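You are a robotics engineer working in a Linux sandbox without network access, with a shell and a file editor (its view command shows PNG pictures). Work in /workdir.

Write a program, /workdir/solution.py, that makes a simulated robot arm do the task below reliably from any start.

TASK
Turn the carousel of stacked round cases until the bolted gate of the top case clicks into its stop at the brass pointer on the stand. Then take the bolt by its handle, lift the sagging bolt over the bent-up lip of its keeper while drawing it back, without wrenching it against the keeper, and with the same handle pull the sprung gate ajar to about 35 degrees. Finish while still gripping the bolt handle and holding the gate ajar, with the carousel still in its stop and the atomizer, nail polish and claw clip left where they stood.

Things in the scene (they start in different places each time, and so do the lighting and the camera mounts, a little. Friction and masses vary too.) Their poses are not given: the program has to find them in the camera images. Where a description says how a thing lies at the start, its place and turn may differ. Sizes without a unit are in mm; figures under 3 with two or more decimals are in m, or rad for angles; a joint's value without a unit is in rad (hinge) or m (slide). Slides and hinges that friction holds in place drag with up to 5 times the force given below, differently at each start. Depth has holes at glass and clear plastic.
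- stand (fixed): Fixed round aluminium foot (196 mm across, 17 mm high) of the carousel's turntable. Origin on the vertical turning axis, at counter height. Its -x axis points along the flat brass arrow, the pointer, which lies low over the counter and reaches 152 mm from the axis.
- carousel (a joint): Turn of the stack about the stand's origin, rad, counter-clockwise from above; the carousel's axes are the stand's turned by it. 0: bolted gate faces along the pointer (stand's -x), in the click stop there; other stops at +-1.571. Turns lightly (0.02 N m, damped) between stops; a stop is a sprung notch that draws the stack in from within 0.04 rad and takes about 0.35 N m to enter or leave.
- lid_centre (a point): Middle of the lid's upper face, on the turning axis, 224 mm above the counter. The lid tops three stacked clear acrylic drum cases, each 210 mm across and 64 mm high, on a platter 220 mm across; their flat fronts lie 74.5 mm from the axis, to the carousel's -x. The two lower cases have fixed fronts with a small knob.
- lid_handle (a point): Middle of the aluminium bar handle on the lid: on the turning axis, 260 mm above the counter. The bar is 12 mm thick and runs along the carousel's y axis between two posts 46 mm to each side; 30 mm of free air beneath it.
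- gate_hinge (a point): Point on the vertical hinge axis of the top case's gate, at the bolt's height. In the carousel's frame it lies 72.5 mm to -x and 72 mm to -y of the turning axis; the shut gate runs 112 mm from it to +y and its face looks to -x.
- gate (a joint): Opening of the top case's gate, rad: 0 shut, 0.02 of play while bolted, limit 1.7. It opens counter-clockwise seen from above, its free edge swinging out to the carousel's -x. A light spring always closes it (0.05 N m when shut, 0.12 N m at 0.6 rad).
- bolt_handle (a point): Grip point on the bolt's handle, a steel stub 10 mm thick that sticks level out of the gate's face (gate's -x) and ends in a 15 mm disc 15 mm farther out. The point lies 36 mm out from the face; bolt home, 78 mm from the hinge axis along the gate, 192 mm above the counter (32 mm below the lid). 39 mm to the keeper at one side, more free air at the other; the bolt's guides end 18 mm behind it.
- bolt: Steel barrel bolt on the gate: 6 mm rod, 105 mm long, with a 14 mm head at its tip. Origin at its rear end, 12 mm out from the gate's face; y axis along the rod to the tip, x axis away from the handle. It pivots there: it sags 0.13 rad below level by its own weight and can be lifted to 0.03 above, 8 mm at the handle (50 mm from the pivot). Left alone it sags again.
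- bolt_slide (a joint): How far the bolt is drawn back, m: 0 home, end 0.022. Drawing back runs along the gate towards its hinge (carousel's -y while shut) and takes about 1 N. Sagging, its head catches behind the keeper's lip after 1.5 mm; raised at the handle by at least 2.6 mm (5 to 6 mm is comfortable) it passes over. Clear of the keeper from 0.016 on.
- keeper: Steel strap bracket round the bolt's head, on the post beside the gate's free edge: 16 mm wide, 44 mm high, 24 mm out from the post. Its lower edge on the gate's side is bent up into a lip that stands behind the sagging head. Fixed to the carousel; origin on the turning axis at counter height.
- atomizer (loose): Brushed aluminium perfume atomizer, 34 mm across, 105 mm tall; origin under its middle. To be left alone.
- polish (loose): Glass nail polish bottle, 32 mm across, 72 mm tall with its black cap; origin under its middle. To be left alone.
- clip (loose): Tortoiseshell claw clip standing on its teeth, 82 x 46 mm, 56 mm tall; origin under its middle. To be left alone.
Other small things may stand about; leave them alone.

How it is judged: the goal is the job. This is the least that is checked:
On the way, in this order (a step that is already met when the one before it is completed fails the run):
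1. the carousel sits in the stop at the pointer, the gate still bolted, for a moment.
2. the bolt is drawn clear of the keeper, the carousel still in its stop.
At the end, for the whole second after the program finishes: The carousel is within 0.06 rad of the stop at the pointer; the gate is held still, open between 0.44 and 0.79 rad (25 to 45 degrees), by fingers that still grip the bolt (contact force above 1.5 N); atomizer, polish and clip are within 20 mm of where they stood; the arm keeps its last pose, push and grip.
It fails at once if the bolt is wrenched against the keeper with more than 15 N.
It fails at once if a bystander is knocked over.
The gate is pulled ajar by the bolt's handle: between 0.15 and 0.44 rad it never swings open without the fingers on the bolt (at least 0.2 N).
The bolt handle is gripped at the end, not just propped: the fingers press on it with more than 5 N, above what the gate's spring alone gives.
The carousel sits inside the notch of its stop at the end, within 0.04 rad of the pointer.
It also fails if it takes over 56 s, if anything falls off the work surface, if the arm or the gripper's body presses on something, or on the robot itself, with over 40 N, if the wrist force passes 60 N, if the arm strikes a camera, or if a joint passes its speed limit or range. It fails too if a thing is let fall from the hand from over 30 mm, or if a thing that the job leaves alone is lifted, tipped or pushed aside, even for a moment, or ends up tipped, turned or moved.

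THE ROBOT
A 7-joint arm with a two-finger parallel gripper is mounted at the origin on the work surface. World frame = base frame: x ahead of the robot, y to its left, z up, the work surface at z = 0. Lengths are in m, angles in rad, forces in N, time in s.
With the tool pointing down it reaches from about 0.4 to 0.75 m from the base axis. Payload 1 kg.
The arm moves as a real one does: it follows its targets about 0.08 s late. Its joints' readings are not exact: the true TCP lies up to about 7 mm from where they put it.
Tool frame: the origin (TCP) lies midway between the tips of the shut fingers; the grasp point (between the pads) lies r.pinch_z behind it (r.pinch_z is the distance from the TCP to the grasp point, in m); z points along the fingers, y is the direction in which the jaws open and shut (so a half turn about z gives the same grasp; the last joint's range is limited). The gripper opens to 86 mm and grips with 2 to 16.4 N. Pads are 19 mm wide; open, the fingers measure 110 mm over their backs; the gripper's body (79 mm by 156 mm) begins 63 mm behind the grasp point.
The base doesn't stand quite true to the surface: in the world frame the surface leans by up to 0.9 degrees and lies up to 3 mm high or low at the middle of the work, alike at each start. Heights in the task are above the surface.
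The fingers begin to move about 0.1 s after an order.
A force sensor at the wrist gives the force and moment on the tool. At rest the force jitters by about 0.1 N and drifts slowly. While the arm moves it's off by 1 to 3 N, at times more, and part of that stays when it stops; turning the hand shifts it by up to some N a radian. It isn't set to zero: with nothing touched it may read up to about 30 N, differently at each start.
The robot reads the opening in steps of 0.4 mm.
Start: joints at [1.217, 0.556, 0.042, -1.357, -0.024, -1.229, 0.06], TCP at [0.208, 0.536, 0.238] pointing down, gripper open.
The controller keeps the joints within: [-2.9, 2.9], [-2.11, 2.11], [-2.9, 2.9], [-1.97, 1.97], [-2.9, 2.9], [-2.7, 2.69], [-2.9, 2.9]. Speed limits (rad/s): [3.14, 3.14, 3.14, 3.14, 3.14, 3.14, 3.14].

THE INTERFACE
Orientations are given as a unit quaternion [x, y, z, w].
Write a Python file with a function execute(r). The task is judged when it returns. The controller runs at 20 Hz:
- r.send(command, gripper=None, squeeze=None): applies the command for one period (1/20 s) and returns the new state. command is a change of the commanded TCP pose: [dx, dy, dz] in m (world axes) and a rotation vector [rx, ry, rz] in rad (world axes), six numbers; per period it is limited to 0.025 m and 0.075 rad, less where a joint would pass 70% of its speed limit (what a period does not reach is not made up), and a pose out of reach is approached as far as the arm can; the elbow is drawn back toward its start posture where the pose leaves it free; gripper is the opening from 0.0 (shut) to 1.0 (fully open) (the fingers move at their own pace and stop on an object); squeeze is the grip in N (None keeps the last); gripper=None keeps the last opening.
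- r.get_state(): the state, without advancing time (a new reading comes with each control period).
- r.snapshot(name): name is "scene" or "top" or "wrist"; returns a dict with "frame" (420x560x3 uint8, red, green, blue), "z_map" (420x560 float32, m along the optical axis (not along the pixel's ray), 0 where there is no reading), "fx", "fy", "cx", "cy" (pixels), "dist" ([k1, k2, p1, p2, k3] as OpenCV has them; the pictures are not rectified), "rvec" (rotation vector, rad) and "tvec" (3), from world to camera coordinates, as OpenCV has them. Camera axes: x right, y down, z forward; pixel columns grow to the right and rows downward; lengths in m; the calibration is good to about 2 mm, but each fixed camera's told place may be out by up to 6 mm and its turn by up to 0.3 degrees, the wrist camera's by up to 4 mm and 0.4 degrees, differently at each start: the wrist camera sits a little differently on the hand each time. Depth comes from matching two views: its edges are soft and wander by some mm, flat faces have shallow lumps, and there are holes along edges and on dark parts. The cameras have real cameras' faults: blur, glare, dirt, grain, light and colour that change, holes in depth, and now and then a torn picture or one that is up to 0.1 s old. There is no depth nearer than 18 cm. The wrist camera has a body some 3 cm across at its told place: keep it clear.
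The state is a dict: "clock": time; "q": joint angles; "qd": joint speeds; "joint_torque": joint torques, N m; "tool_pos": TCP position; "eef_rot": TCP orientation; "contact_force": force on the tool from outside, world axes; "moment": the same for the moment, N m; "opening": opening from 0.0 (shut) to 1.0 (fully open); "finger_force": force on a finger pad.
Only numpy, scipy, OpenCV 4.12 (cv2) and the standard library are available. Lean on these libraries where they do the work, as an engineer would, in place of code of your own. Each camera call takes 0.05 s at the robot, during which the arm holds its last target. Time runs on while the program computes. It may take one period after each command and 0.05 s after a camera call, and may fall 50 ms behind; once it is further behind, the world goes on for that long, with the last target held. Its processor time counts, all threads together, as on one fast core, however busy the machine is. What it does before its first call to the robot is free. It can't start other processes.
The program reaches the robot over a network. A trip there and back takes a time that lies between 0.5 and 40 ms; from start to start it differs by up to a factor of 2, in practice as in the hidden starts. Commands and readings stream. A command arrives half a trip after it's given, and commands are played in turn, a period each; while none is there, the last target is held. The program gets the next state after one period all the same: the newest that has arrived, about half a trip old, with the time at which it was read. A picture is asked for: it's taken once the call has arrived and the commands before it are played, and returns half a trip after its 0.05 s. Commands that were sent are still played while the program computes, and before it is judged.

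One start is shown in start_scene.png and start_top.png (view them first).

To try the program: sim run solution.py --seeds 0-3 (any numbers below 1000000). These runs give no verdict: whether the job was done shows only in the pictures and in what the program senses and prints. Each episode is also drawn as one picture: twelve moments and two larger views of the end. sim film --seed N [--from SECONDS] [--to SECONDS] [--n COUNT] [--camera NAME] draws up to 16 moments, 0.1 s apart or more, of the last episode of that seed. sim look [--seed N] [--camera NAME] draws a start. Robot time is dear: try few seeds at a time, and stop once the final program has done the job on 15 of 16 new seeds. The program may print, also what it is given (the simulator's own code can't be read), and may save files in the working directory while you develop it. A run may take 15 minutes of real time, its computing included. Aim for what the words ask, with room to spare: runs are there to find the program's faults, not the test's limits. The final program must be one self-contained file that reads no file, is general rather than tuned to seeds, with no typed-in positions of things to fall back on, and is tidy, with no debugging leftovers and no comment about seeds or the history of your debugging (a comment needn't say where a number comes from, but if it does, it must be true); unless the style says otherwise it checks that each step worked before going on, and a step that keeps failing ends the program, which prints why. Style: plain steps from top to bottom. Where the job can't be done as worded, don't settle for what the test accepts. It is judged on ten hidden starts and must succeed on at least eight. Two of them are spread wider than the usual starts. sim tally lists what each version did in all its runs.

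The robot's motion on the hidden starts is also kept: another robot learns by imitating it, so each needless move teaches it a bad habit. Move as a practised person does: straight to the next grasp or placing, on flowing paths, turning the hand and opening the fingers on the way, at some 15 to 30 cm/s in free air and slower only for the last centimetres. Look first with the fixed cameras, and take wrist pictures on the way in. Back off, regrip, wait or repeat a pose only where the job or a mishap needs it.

View /workdir/start_scene.png

View /workdir/start_top.png

```bash
cd /workdir; ls -la; sim --help; sim run --help; sim look --help; sim film --help; nproc; python3 -c "import matplotlib; print('mpl')"
```

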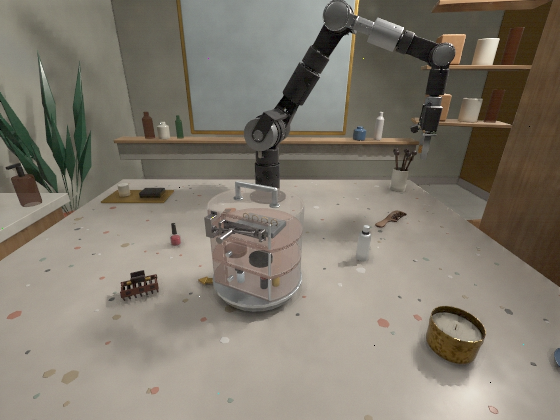

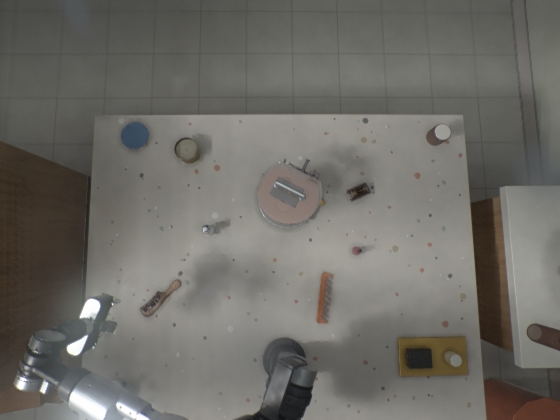

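```text
total 564
drwxr-xr-x  3 agent agent   4096 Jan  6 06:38 .
drwxr-xr-x 23 root  root    4096 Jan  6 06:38 ..
drwxr-xr-x  2 agent agent   4096 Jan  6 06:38 pics
-rw-r--r--  1 agent agent 321877 Jan  1  1970 start_scene.png
-rw-r--r--  1 agent agent 241223 Jan  1  1970 start_top.png
usage: sim [-h] {run,look,film,tally} ...

positional arguments:
  {run,look,film,tally}

options:
  -h, --help            show this help message and exit
usage: sim run [-h] [--seeds SEEDS] [--film] program

positional arguments:
  program

options:
  -h, --help     show this help message and exit
  --seeds SEEDS
  --film
usage: sim look [-h] [--seed SEED] [--camera CAMERA]

options:
  -h, --help       show this help message and exit
  --seed SEED
  --camera CAMERA
usage: sim film [-h] [--seed SEED] [--from START] [--to STOP] [--n N]
                [--camera CAMERA]

options:
  -h, --help       show this help message and exit
  --seed SEED
  --from START
  --to STOP
  --n N
  --camera CAMERA
4
Traceback (most recent call last):
  File "<string>", line 1, in <module>
    import matplotlib; print('mpl')
    ^^^^^^^^^^^^^^^^^
ModuleNotFoundError: No module named 'matplotlib'
```

```bash
cd /workdir; mkdir -p data; cat > grab.py <<'E'
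import pickle, time, os, numpy as np
def execute(r):
    d={n:[r.snapshot(n) for _ in range(k)] for n,k in (("scene",3),("top",3),("wrist",1))}
    d["state"]=r.get_state(); d["pinch"]=r.pinch_z
    tag="%08d"%(int(abs(d["top"][0]["tvec"][0])*1e9)%10**8)
    pickle.dump(d,open("data/s_%s.pkl"%tag,"wb"))
    print(tag, d["state"], r.pinch_z, [a for a in dir(r) if not a.startswith('_')])
E
time sim run grab.py --seeds 0-7; ls data pics
```

```text
seed 0: ran (1.68 s)
  peaks (forces smoothed over 0.04 s; joint_speed as a share of its limit): {'wrist_N': 0.9, 'joint_speed': 0.01}
  printed:
    30865330 {'clock': 0.3833, 'q': array([ 1.21648705,  0.56623227,  0.0436262 , -1.35748657, -0.02151378,
           -1.22938335,  0.06029949]), 'qd': array([-0.00062018,  0.00091141,  0.0006779 ,  0.00457755, -0.00076283,
            0.00390682,  0.00051788]), 'joint_torque': array([ 1.07329157e-01, -2.97810820e+01, -1.68004001e+00,  1.26390308e+01,
           -5.98679478e-01,  2.58546971e-03,  6.31038274e-03]), 'tool_pos': array([0.20690959, 0.53573665, 0.23213358]), 'eef_rot': array([ 0.82519331,  0.56482146, -0.00531894,  0.00210206]), 'contact_force': array([ 2.04642143,  4.12634009, -6.57095523]), 'moment': array([ 0.09926398, -0.12710861, -0.04093526]), 'finger_force': 0.0, 'opening': 1.0016366612111294} 0.0115 ['Unreachable', 'get_state', 'pinch_z', 'send', 'snapshot']
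seed 1: ran (1.69 s)
  peaks (forces smoothed over 0.04 s; joint_speed as a share of its limit): {'wrist_N': 0.9, 'joint_speed': 0.01}
  printed:
    53386069 {'clock': 0.3917, 'q': array([ 1.21649197,  0.56622401,  0.04365035, -1.35738511, -0.02151367,
           -1.22935879,  0.06029925]), 'qd': array([-0.00044662, -0.00189658, -0.00030842,  0.00557736, -0.00202796,
            0.00195523,  0.00014962]), 'joint_torque': array([ 9.78922572e-02, -2.97578633e+01, -1.69671148e+00,  1.26412476e+01,
           -6.33728256e-01, -1.58825742e-02, -6.71829948e-03]), 'tool_pos': array([0.20691287, 0.53579271, 0.2321701 ]), 'eef_rot': array([ 0.82518702,  0.56483129, -0.00526934,  0.00205606]), 'contact_force': array([ 0.63106272, -3.66459707, -1.50508399]), 'moment': array([-0.02394453,  0.01936952, -0.0525748 ]), 'finger_force': 0.0, 'opening': 1.0016366612111294} 0.0115 ['Unreachable', 'get_state', 'pinch_z', 'send', 'snapshot']
seed 2: ran (1.69 s)
  peaks (forces smoothed over 0.04 s; joint_speed as a share of its limit): {'wrist_N': 0.9, 'joint_speed': 0.01}
  printed:
    16517140 {'clock': 0.3917, 'q': array([ 1.2165123 ,  0.56623976,  0.04362884, -1.35742697, -0.02152568,
           -1.22937316,  0.06030721]), 'qd': array([-0.00075149, -0.00249415, -0.00038972,  0.00550913, -0.00153342,
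            0.0026252 ,  0.00014921]), 'joint_torque': array([ 1.21635964e-01, -2.97525853e+01, -1.68788247e+00,  1.26381553e+01,
           -6.33098454e-01, -1.71575847e-02, -3.27357527e-02]), 'tool_pos': array([0.2069075 , 0.53576852, 0.23214909]), 'eef_rot': array([ 0.82518711,  0.56483084, -0.00529124,  0.00208692]), 'contact_force': array([ 0.03990082, -1.32863077, -5.63046605]), 'moment': array([ 0.06597035,  0.07617822, -0.02089116]), 'finger_force': 0.0, 'opening': 1.0016366612111294} 0.0115 ['Unreachable', 'get_state', 'pinch_z', 'send', 'snapshot']
seed 3: ran (1.69 s)
  peaks (forces smoothed over 0.04 s; joint_speed as a share of its limit): {'wrist_N': 0.9, 'joint_speed': 0.01}
  printed:
    41556646 {'clock': 0.3917, 'q': array([ 1.21647291,  0.56623461,  0.04365748, -1.35740795, -0.02150552,
           -1.22937335,  0.06027478]), 'qd': array([-0.00041901, -0.00215876, -0.00064184,  0.00575816, -0.00200592,
            0.00181923, -0.00011523]), 'joint_torque': array([ 1.23276432e-01, -2.97393421e+01, -1.67976242e+00,  1.26036286e+01,
           -6.16671887e-01, -9.44891548e-03, -2.13246454e-02]), 'tool_pos': array([0.20691279, 0.53577716, 0.23215585]), 'eef_rot': array([ 0.82518431,  0.564835  , -0.00529198,  0.00206584]), 'contact_force': array([2.07114952, 0.16998581, 0.5110286 ]), 'moment': array([ 0.01716678, -0.03980153, -0.01717029]), 'finger_force': 0.0, 'opening': 1.0016366612111294} 0.0115 ['Unreachable', 'get_state', 'pinch_z', 'send', 'snapshot']
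seed 4: ran (1.69 s)
  peaks (forces smoothed over 0.04 s; joint_speed as a share of its limit): {'wrist_N': 0.9, 'joint_speed': 0.01}
  printed:
    41820488 {'clock': 0.3917, 'q': array([ 1.21650036,  0.5662415 ,  0.04367326, -1.35739363, -0.02155441,
           -1.22932499,  0.0602808 ]), 'qd': array([-0.00052381, -0.00282791, -0.00033669,  0.00543046, -0.00194913,
            0.00220871,  0.0005871 ]), 'joint_torque': array([ 1.15781314e-01, -2.97488116e+01, -1.69817975e+00,  1.26530435e+01,
           -6.06762639e-01, -1.32929099e-02, -8.20568101e-03]), 'tool_pos': array([0.20691125, 0.53580304, 0.2321576 ]), 'eef_rot': array([ 0.82517005,  0.56485616, -0.0052583 ,  0.00206346]), 'contact_force': array([-5.00423847, -0.31779321, -1.25340157]), 'moment': array([ 0.03360767,  0.13730737, -0.05639273]), 'finger_force': 0.0, 'opening': 1.0016366612111294} 0.0115 ['Unreachable', 'get_state', 'pinch_z', 'send', 'snapshot']
seed 5: ran (1.71 s)
  peaks (forces smoothed over 0.04 s; joint_speed as a share of its limit): {'wrist_N': 0.9, 'joint_speed': 0.01}
  printed:
    36998236 {'clock': 0.4083, 'q': array([ 1.21646344,  0.56614095,  0.04360264, -1.357326  , -0.02154466,
           -1.22937086,  0.06030129]), 'qd': array([-0.00038794, -0.00835485, -0.00286247,  0.00552355, -0.00212886,
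           -0.00105553, -0.00065561]), 'joint_torque': array([ 8.86558461e-02, -2.97678138e+01, -1.69638291e+00,  1.26343682e+01,
           -6.17887854e-01,  5.81219757e-03, -4.90785161e-04]), 'tool_pos': array([0.20696703, 0.53579651, 0.2322411 ]), 'eef_rot': array([ 0.82520474,  0.5648061 , -0.00520048,  0.00203957]), 'contact_force': array([ 1.37358917, -4.54640932, -0.46129863]), 'moment': array([-0.28308047, -0.12133482,  0.18858713]), 'finger_force': 0.0, 'opening': 1.0016366612111294} 0.0115 ['Unreachable', 'get_state', 'pinch_z', 'send', 'snapshot']
seed 6: ran (1.7 s)
  peaks (forces smoothed over 0.04 s; joint_speed as a share of its limit): {'wrist_N': 0.9, 'joint_speed': 0.01}
  printed:
    17313313 {'clock': 0.4, 'q': array([ 1.21648569,  0.56619681,  0.04362454, -1.35738377, -0.02151121,
           -1.22936018,  0.06031589]), 'qd': array([-0.0005311 , -0.00555291, -0.00190902,  0.00531183, -0.0020805 ,
            0.0017304 ,  0.00070687]), 'joint_torque': array([ 1.06614601e-01, -2.97553349e+01, -1.66997795e+00,  1.26301929e+01,
           -6.28447231e-01,  5.53062362e-03, -7.65525116e-03]), 'tool_pos': array([0.20692768, 0.53578633, 0.23218747]), 'eef_rot': array([ 0.82519997,  0.56481252, -0.00525498,  0.00205292]), 'contact_force': array([-1.86680022,  5.87992053,  0.98676989]), 'moment': array([0.15877266, 0.05122418, 0.03401287]), 'finger_force': 0.0, 'opening': 1.0016366612111294} 0.0115 ['Unreachable', 'get_state', 'pinch_z', 'send', 'snapshot']
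seed 7: ran (1.69 s)
  peaks (forces smoothed over 0.04 s; joint_speed as a share of its limit): {'wrist_N': 0.9, 'joint_speed': 0.01}
  printed:
    36462402 {'clock': 0.3917, 'q': array([ 1.21650618,  0.56621377,  0.04365556, -1.35741716, -0.02152029,
           -1.2293389 ,  0.06030936]), 'qd': array([-0.00037807, -0.0021543 , -0.00029934,  0.00596358, -0.00171925,
            0.00174903, -0.00039544]), 'joint_torque': array([ 1.18259131e-01, -2.97587083e+01, -1.68982085e+00,  1.26055867e+01,
           -6.23078424e-01, -3.44447701e-03,  2.39219351e-02]), 'tool_pos': array([0.2069023 , 0.53578985, 0.23216542]), 'eef_rot': array([ 0.82518379,  0.56483601, -0.0052689 ,  0.00205812]), 'contact_force': array([ 1.48379529, -3.63565441,  0.61902341]), 'moment': array([-0.07313796, -0.0430484 ,  0.00788824]), 'finger_force': 0.0, 'opening': 1.0016366612111294} 0.0115 ['Unreachable', 'get_state', 'pinch_z', 'send', 'snapshot']
8 run
data:
s_16517140.pkl
s_17313313.pkl
s_30865330.pkl
s_36462402.pkl
s_36998236.pkl
s_41556646.pkl
s_41820488.pkl
s_53386069.pkl

pics:

real	0m19.722s
user	0m0.033s
sys	0m0.006s
```

```bash
cd /workdir/data; i=0; for t in 30865330 53386069 16517140 41556646 41820488 36998236 17313313 36462402; do mv s_$t.pkl start$i.pkl; i=$((i+1)); done; cd ..
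cat > v.py <<'E'
import pickle,numpy as np,cv2
np.set_printoptions(precision=4,suppress=True,linewidth=160)
from scipy.spatial.transform import Rotation as R
T=[];S=[];ZT=[];ZS=[]
for i in range(8):
    d=pickle.load(open(f"data/start{i}.pkl","rb"))
    for n in ("scene","top","wrist"):
        s=d[n][0];Rm=cv2.Rodrigues(np.array(s["rvec"]))[0];c=-Rm.T@s["tvec"]
        if i<3:
            print(i,n,c,Rm[2],s["fx"],s["fy"],s["cx"],s["cy"],s["dist"], list(s.keys()) if i==0 else '')
            if n=="wrist":
                Rt=R.from_quat(d["state"]["eef_rot"]).as_matrix();print(Rt.T@(c-d["state"]["tool_pos"]),"\n",Rt.T@Rm.T)
    T.append(cv2.resize(d["top"][0]["frame"][130:270,210:350,::-1],None,fx=3.4,fy=3.4,interpolation=cv2.INTER_CUBIC))
    S.append(cv2.resize(d["scene"][0]["frame"][150:350,180:380,::-1],None,fx=2.4,fy=2.4,interpolation=cv2.INTER_CUBIC))
    for n,L,sl,k in (("top",ZT,np.s_[130:270,210:350],3.4),("scene",ZS,np.s_[150:350,180:380],2.4)):
        s=d[n][0];Rm=cv2.Rodrigues(np.array(s["rvec"]))[0]
        K=np.array([[s["fx"],0,s["cx"]],[0,s["fy"],s["cy"]],[0,0,1]])
        uv=np.stack(np.meshgrid(np.arange(560),np.arange(420)),-1).reshape(-1,1,2).astype(float)
        xy=cv2.undistortPoints(uv,K,np.array(s["dist"])).reshape(420,560,2)
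        P=(np.dstack([xy,np.ones((420,560))])*s["z_map"][...,None]-s["tvec"])@Rm
        im=cv2.applyColorMap(np.clip((P[...,2]+.02)/.3*255,0,255).astype(np.uint8),cv2.COLORMAP_TURBO);im[s["z_map"]==0]=0
        L.append(cv2.resize(im[sl],None,fx=k,fy=k,interpolation=cv2.INTER_NEAREST))
g=lambda L:np.vstack([np.hstack(L[:4]),np.hstack(L[4:])])
cv2.imwrite("t.png",g(T));cv2.imwrite("s.png",g(S));cv2.imwrite("zt.png",g(ZT));cv2.imwrite("zs.png",g(ZS));cv2.imwrite("w.png",d["wrist"][0]["frame"][...,::-1])
E
python3 v.py
```

View /workdir/t.png

View /workdir/s.png

View /workdir/zt.png

View /workdir/zs.png

View /workdir/w.png

```text
0 scene [1.1644 0.0412 0.5067] [-0.8732  0.0012 -0.4874] 286.9611111111111 286.9611111111111 279.5 209.5 [-0.0058  0.0002  0.      0.      0.    ] ['frame', 'z_map', 'fx', 'fy', 'cx', 'cy', 'dist', 'rvec', 'tvec']
0 top [0.4137 0.0394 1.3003] [ 0.1262 -0.0098 -0.992 ] 342.39625 341.89750000000004 277.02375 207.42624999999998 [-0.0538  0.0624  0.0001  0.0006 -0.0206] ['frame', 'z_map', 'fx', 'fy', 'cx', 'cy', 'dist', 'rvec', 'tvec']
0 wrist [0.2379 0.6026 0.3766] [-0.1036 -0.2602 -0.96  ] 394.35375 394.35375 279.8325 211.03125 [0.1409 0.     0.     0.     0.    ] ['frame', 'z_map', 'fx', 'fy', 'cx', 'cy', 'dist', 'rvec', 'tvec']
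[ 0.0719  0.0043 -0.1453] 
 [[ 0.0008 -0.963  -0.2693]
 [ 1.      0.0009  0.0001]
 [ 0.0002 -0.2693  0.963 ]]
1 scene [1.1673 0.0195 0.4685] [-0.892   0.046  -0.4496] 286.9611111111111 286.9611111111111 279.5 209.5 [-0.0058  0.0002  0.      0.      0.    ] 
1 top [0.3961 0.0502 1.3212] [ 0.1353 -0.0062 -0.9908] 342.39625 341.89750000000004 277.02375 207.42624999999998 [-0.0538  0.0624  0.0001  0.0006 -0.0206] 
1 wrist [0.2379 0.6026 0.3765] [-0.1037 -0.2604 -0.9599] 394.35375 394.35375 279.8325 211.03125 [0.1409 0.     0.     0.     0.    ] 
[ 0.0719  0.0043 -0.1451] 
 [[ 0.0008 -0.9629 -0.2697]
 [ 1.      0.0009  0.0001]
 [ 0.0002 -0.2697  0.9629]]
2 scene [1.1837 0.0473 0.4925] [-0.8798 -0.0278 -0.4746] 286.9611111111111 286.9611111111111 279.5 209.5 [-0.0058  0.0002  0.      0.      0.    ] 
2 top [0.4075 0.0672 1.3264] [ 0.1308 -0.0316 -0.9909] 342.39625 341.89750000000004 277.02375 207.42624999999998 [-0.0538  0.0624  0.0001  0.0006 -0.0206] 
2 wrist [0.2379 0.6026 0.3765] [-0.1037 -0.2604 -0.9599] 394.35375 394.35375 279.8325 211.03125 [0.1409 0.     0.     0.     0.    ] 
[ 0.0719  0.0043 -0.1452] 
 [[ 0.0008 -0.963  -0.2696]
 [ 1.      0.0009  0.    ]
 [ 0.0002 -0.2696  0.963 ]]
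```

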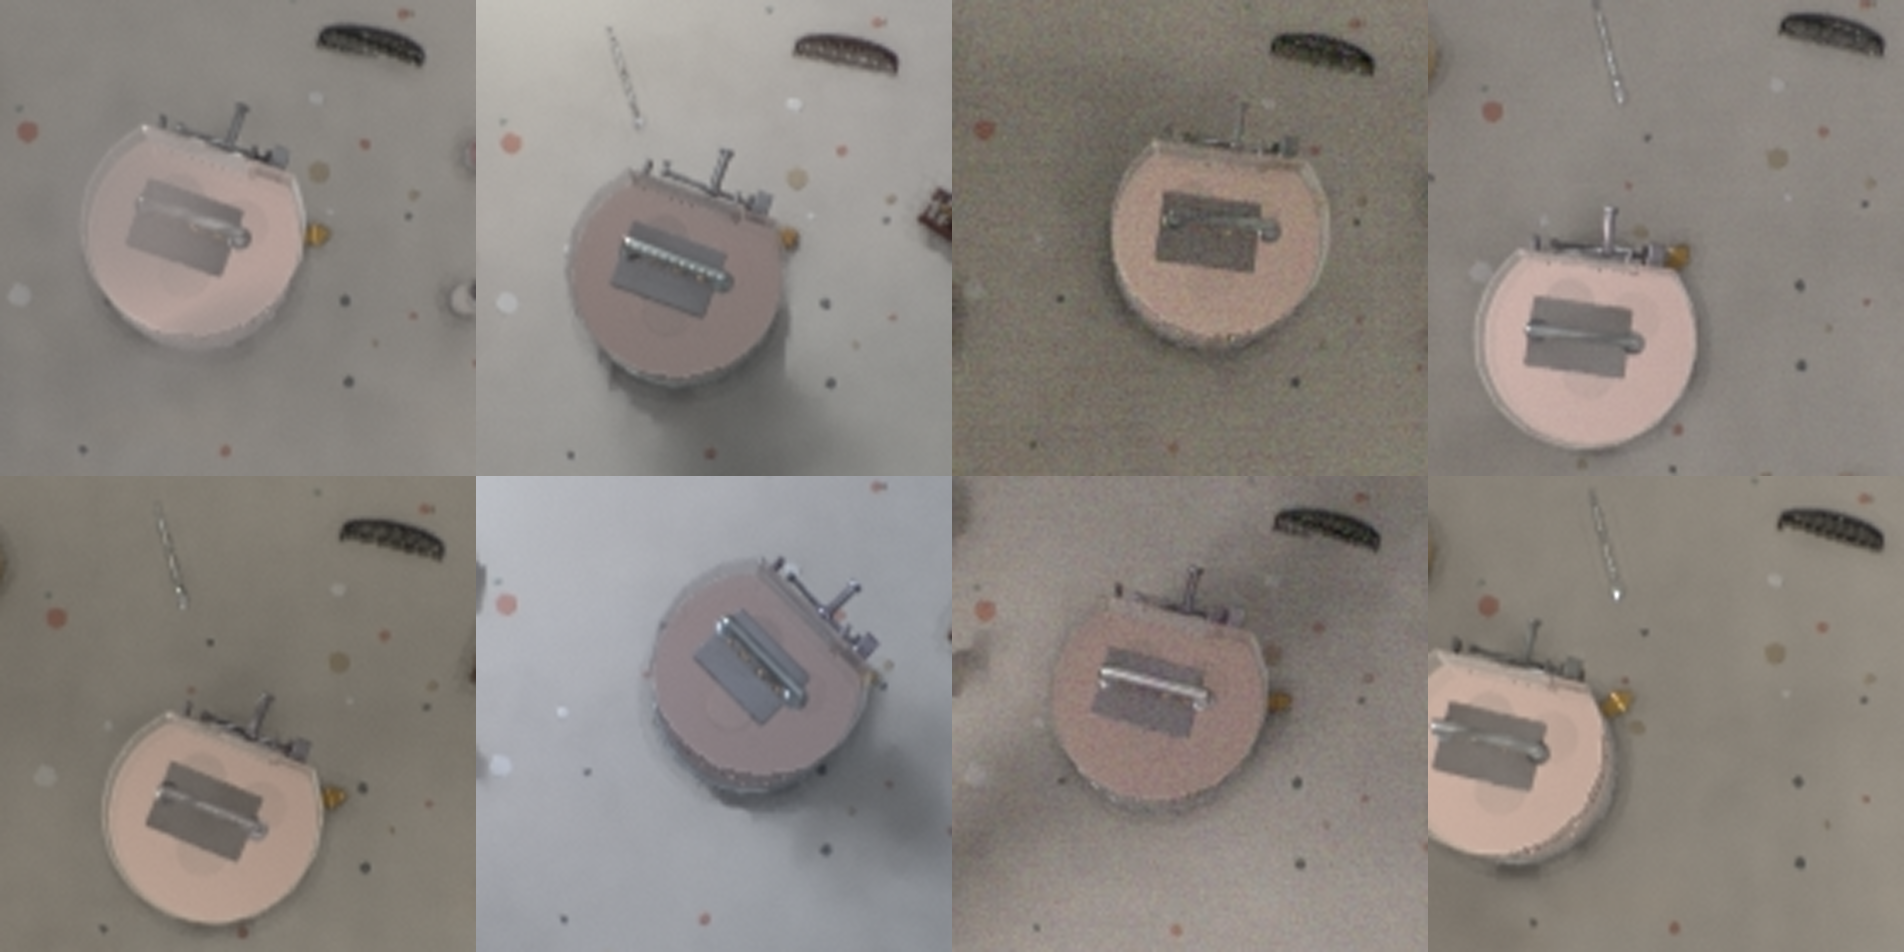

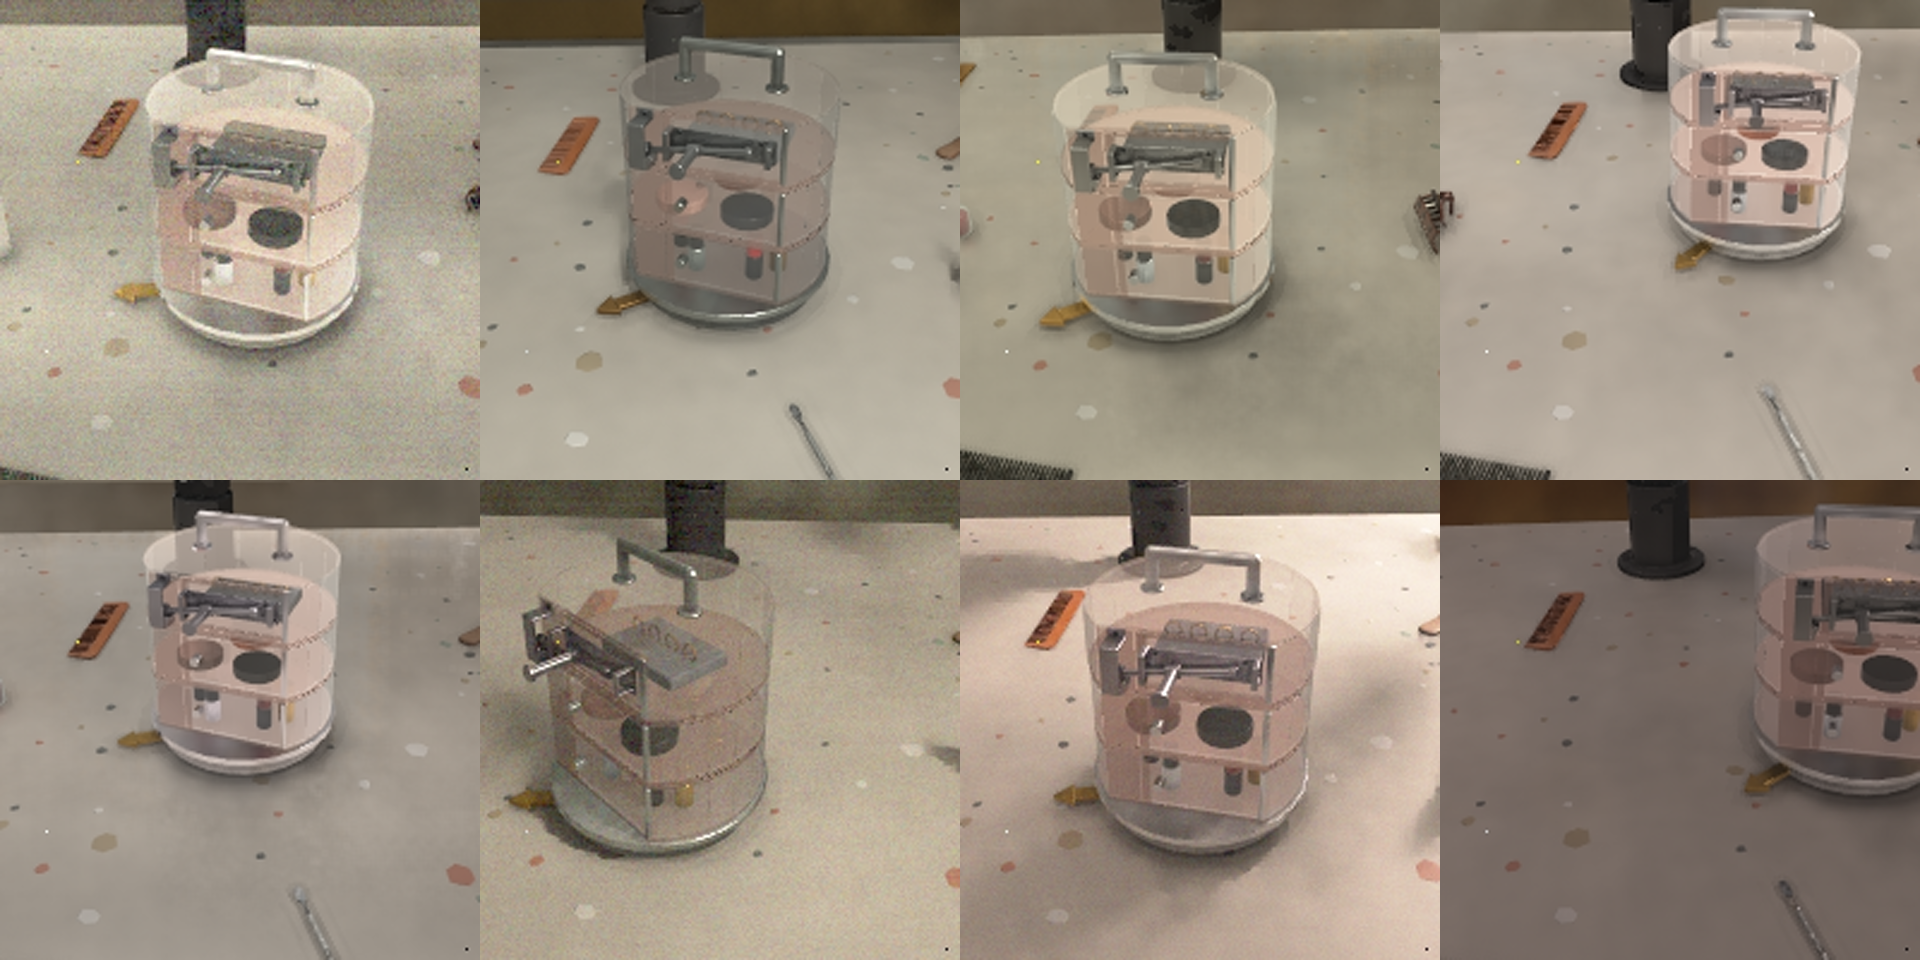

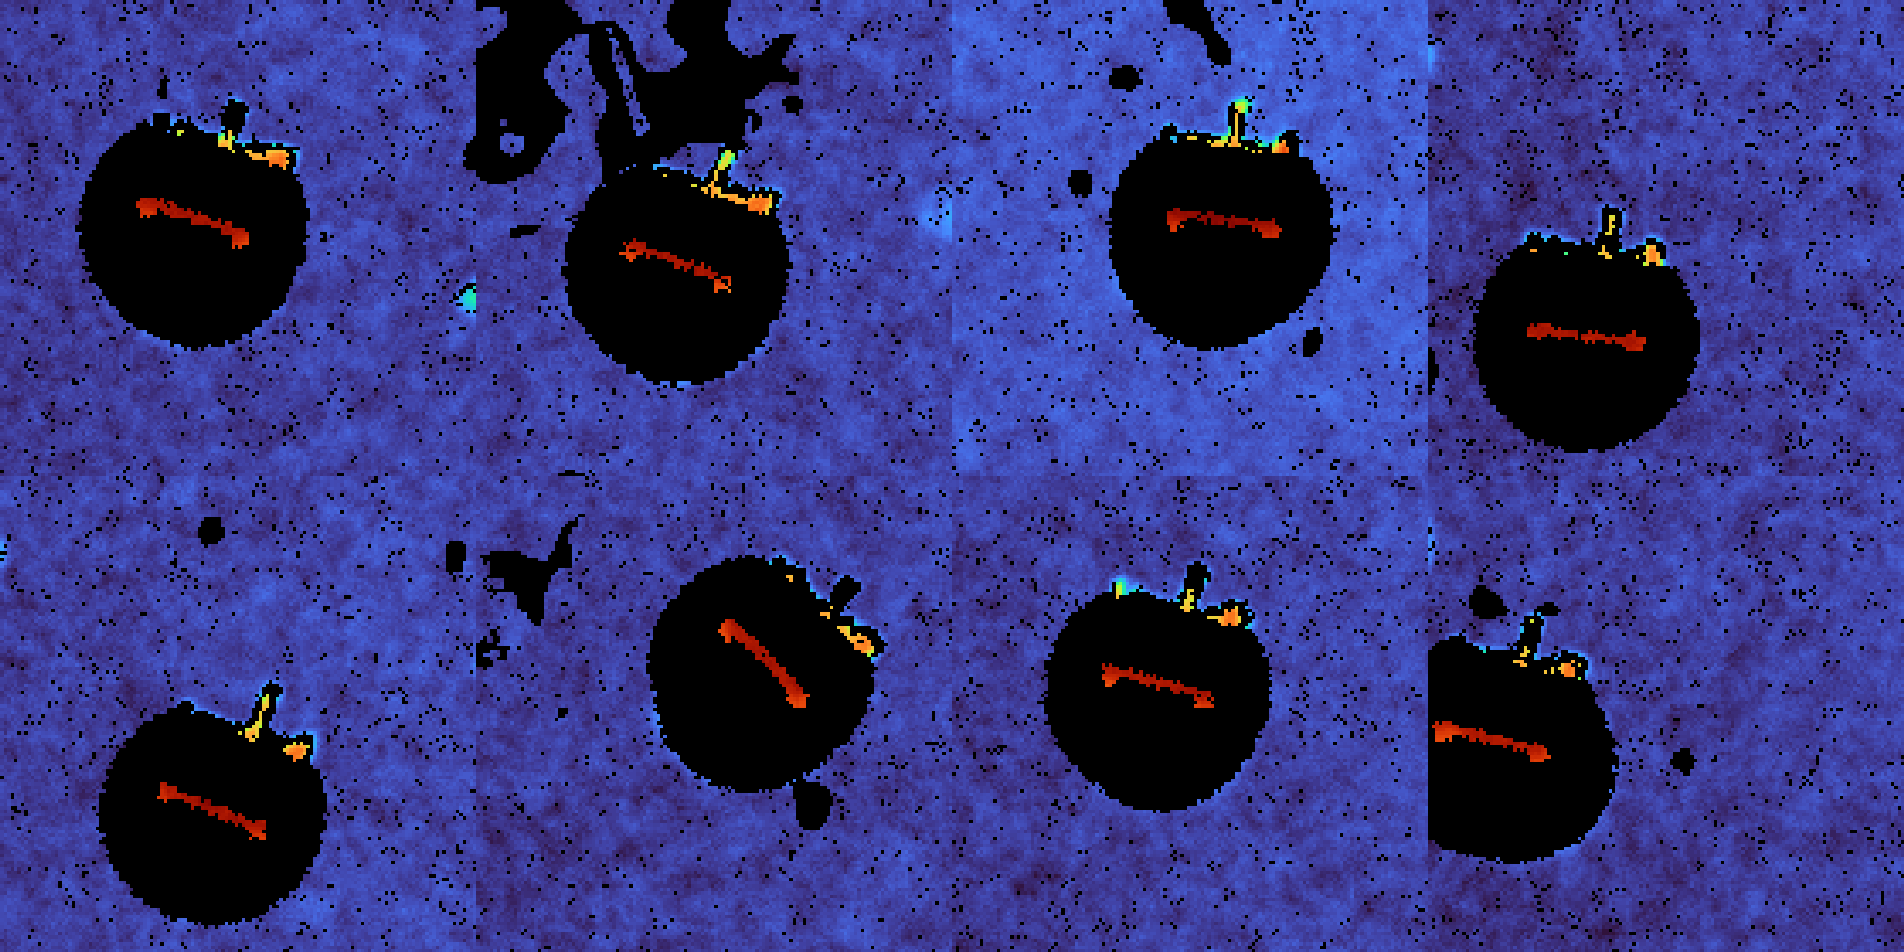

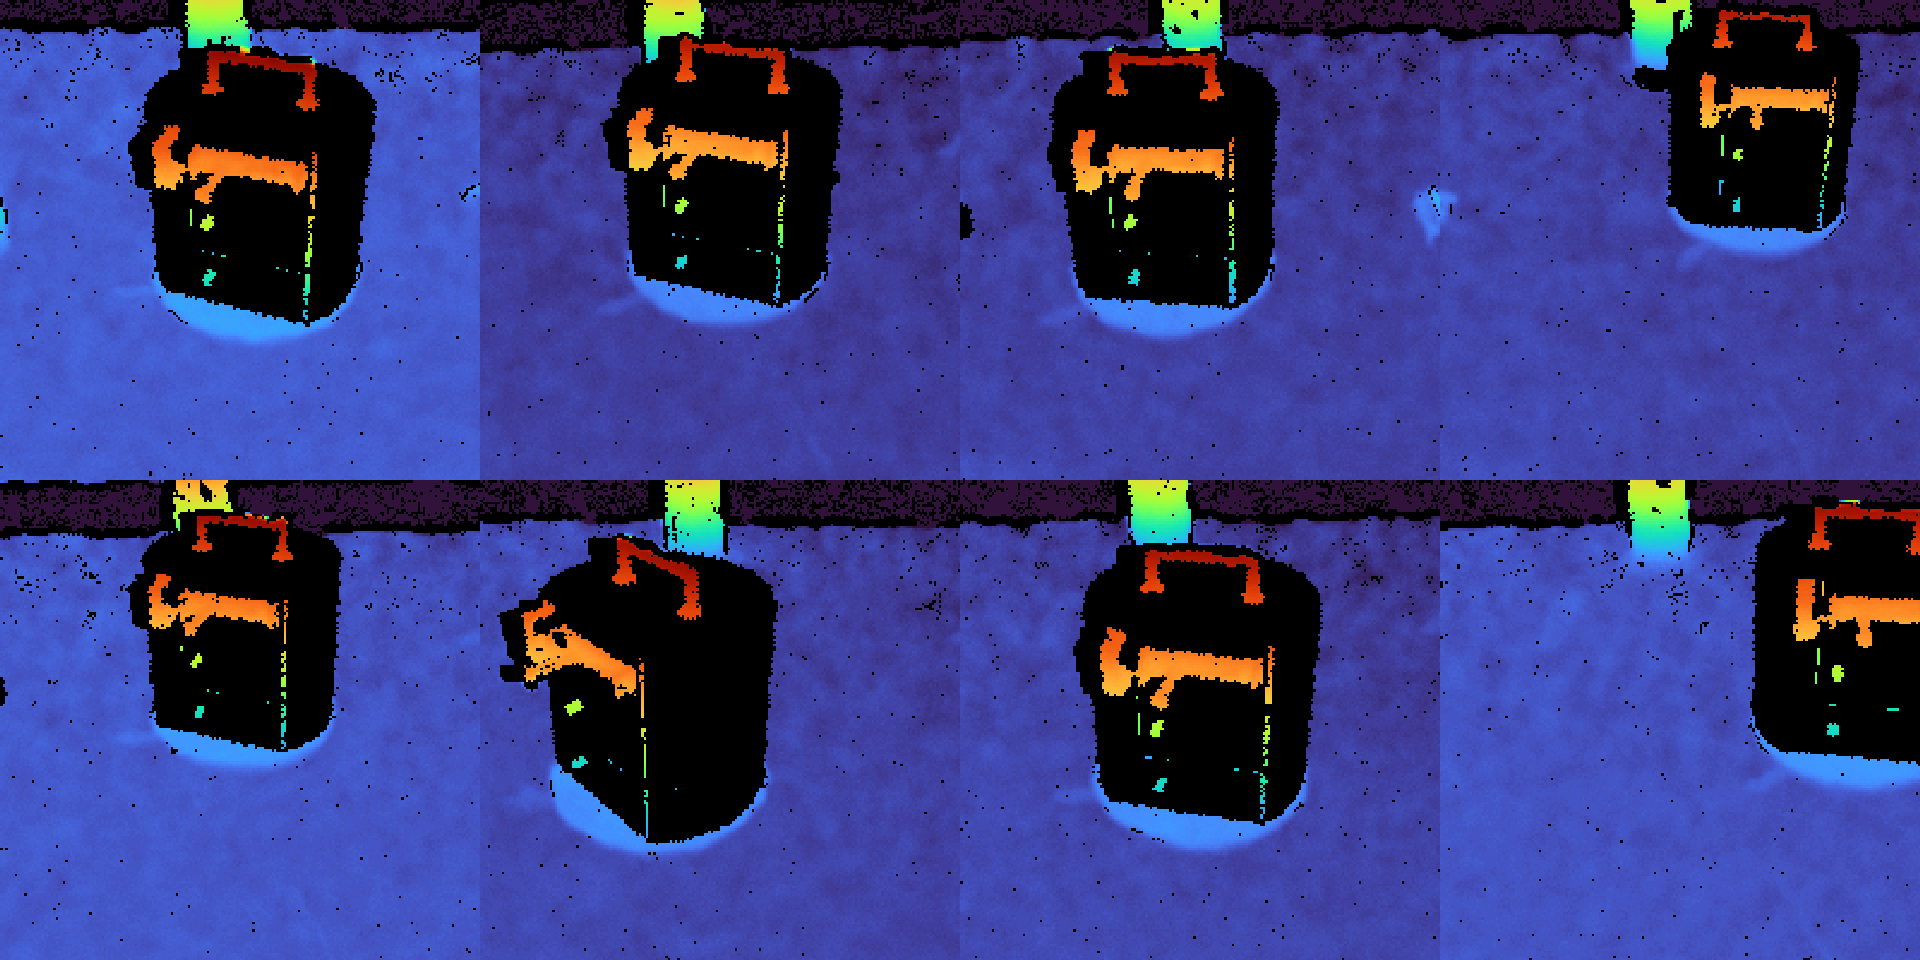

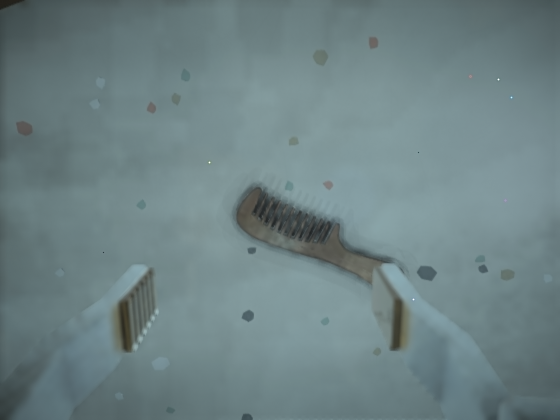

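```bash
cd /workdir; cat > p1.py <<'E'
import pickle,numpy as np,cv2,time
from scipy import ndimage
np.set_printoptions(precision=4,suppress=True,linewidth=160)
class View:
    def __init__(s,shot):
        s.rgb=shot["frame"];s.depth=shot["z_map"]
        s.K=np.array([[shot["fx"],0,shot["cx"]],[0,shot["fy"],shot["cy"]],[0,0,1]]);s.dist=np.array(shot["dist"],float)
        s.rvec=np.array(shot["rvec"],float);s.tvec=np.array(shot["tvec"],float);s.R=cv2.Rodrigues(s.rvec)[0];s.eye=-s.R.T@s.tvec
    def cloud(s,step=1):
        v,u=np.nonzero(s.depth[::step,::step]>0);v*=step;u*=step
        xy=cv2.undistortPoints(np.c_[u,v].astype(np.float32)[:,None],s.K,s.dist)[:,0]
        return (np.c_[xy,np.ones(len(xy))]*s.depth[v,u,None]-s.tvec)@s.R
    def px(s,P):
        return cv2.projectPoints(P.reshape(-1,3),s.rvec,s.tvec,s.K,s.dist)[0].reshape(P.shape[:-1]+(2,)).astype(np.float32)
    def sample(s,P):
        return cv2.remap(s.rgb,s.px(P),None,cv2.INTER_CUBIC)
if __name__=="__main__":
  rows=[]
  for i in range(8):
    d=pickle.load(open(f"data/start{i}.pkl","rb"));ims=[]
    for n in ("scene","top"):
        v=View(d[n][0]);P=v.cloud()
        Q=P[(P[:,2]>.248)&(P[:,2]<.28)&(P[:,0]>.35)&(P[:,0]<.85)&(abs(P[:,1])<.3)]
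        c=np.median(Q,0);Q=Q[np.linalg.norm(Q-c,axis=1)<.07];c=Q.mean(0)
        a=np.linalg.svd(Q[:,:2]-c[:2])[2][0];a*=-np.sign(a[1]);t=(Q[:,:2]-c[:2])@a;c[:2]+=a*np.percentile(t,[3,97]).mean()
        x=np.array([a[1],-a[0]])
        rr=np.linalg.norm(P[:,:2]-c[:2],axis=1);T=P[(rr>.13)&(rr<.3)&(abs(P[:,2])<.02)]
        pl=np.linalg.lstsq(np.c_[T[:,:2]-c[:2],np.ones(len(T))],T[:,2],rcond=None)[0]
        print(i,n,len(Q),c,np.degrees(np.arctan2(-x[1],-x[0])).round(1),pl)
        g=np.stack(np.meshgrid(np.arange(-.18,.18,.0008),-np.arange(-.18,.18,.0008)),-1)
        W=g[...,:1]*x+g[...,1:]*a
        im=v.sample(np.dstack([W+c[:2],W@pl[:2]+pl[2]+.004]))[...,::-1].copy()
        cv2.circle(im,(225,225),190,(0,255,0),1)
        H=P[(rr<.15)&(P[:,2]>.165)]
        for p in H:
            u=int(225+(p[:2]-c[:2])@x/.0008);w=int(225-(p[:2]-c[:2])@a/.0008);im[w,u]=(0,0,255) if p[2]>.225 else (255,0,0)
        ims.append(im)
    rows.append(np.hstack(ims))
  cv2.imwrite("t.png",np.vstack([np.hstack(rows[k:k+2]) for k in range(0,8,2)]))
E
python3 p1.py
```

View /workdir/t.png

```text
0 scene 261 [0.5888 0.0607 0.2664] -20.0 [ 0.0005 -0.0023  0.0111]
0 top 104 [0.59   0.0634 0.2624] -19.0 [ 0.0042 -0.0078 -0.0011]
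1 scene 172 [0.5509 0.0615 0.2559] -21.4 [ 0.005  -0.0039 -0.0023]
1 top 72 [0.5463 0.0736 0.2629] -21.5 [ 0.0025 -0.003   0.0004]
2 scene 199 [ 0.5849 -0.0043  0.2578] -4.2 [ 0.0058 -0.0024 -0.0008]
2 top 100 [ 0.589  -0.0047  0.268 ] -5.8 [ 0.0064 -0.0077  0.0092]
3 scene 99 [0.4604 0.1238 0.2559] -5.7 [ 0.0057 -0.0074 -0.0016]
3 top 103 [0.4614 0.1176 0.2613] -5.3 [ 0.0038 -0.0095 -0.0031]
4 scene 155 [0.4879 0.0625 0.2632] -19.8 [ 0.0021 -0.007   0.0085]
4 top 101 [0.4823 0.0618 0.2638] -21.8 [ 0.0045 -0.0091 -0.0001]
5 scene 206 [ 0.6165 -0.0219  0.2616] -46.9 [ 0.0027 -0.0093  0.002 ]
5 top 106 [ 0.6116 -0.0202  0.2616] -46.7 [ 0.0027 -0.006  -0.0009]
6 scene 218 [0.6077 0.0525 0.2603] -13.4 [ 0.0069 -0.0071  0.0011]
6 top 90 [0.6036 0.0498 0.2614] -15.0 [ 0.0041 -0.0113 -0.0009]
7 scene 225 [0.5439 0.2092 0.2611] -10.2 [ 0.0021 -0.0045  0.0053]
7 top 83 [0.5381 0.204  0.2586] -13.4 [ 0.0095 -0.0063 -0.0038]
```

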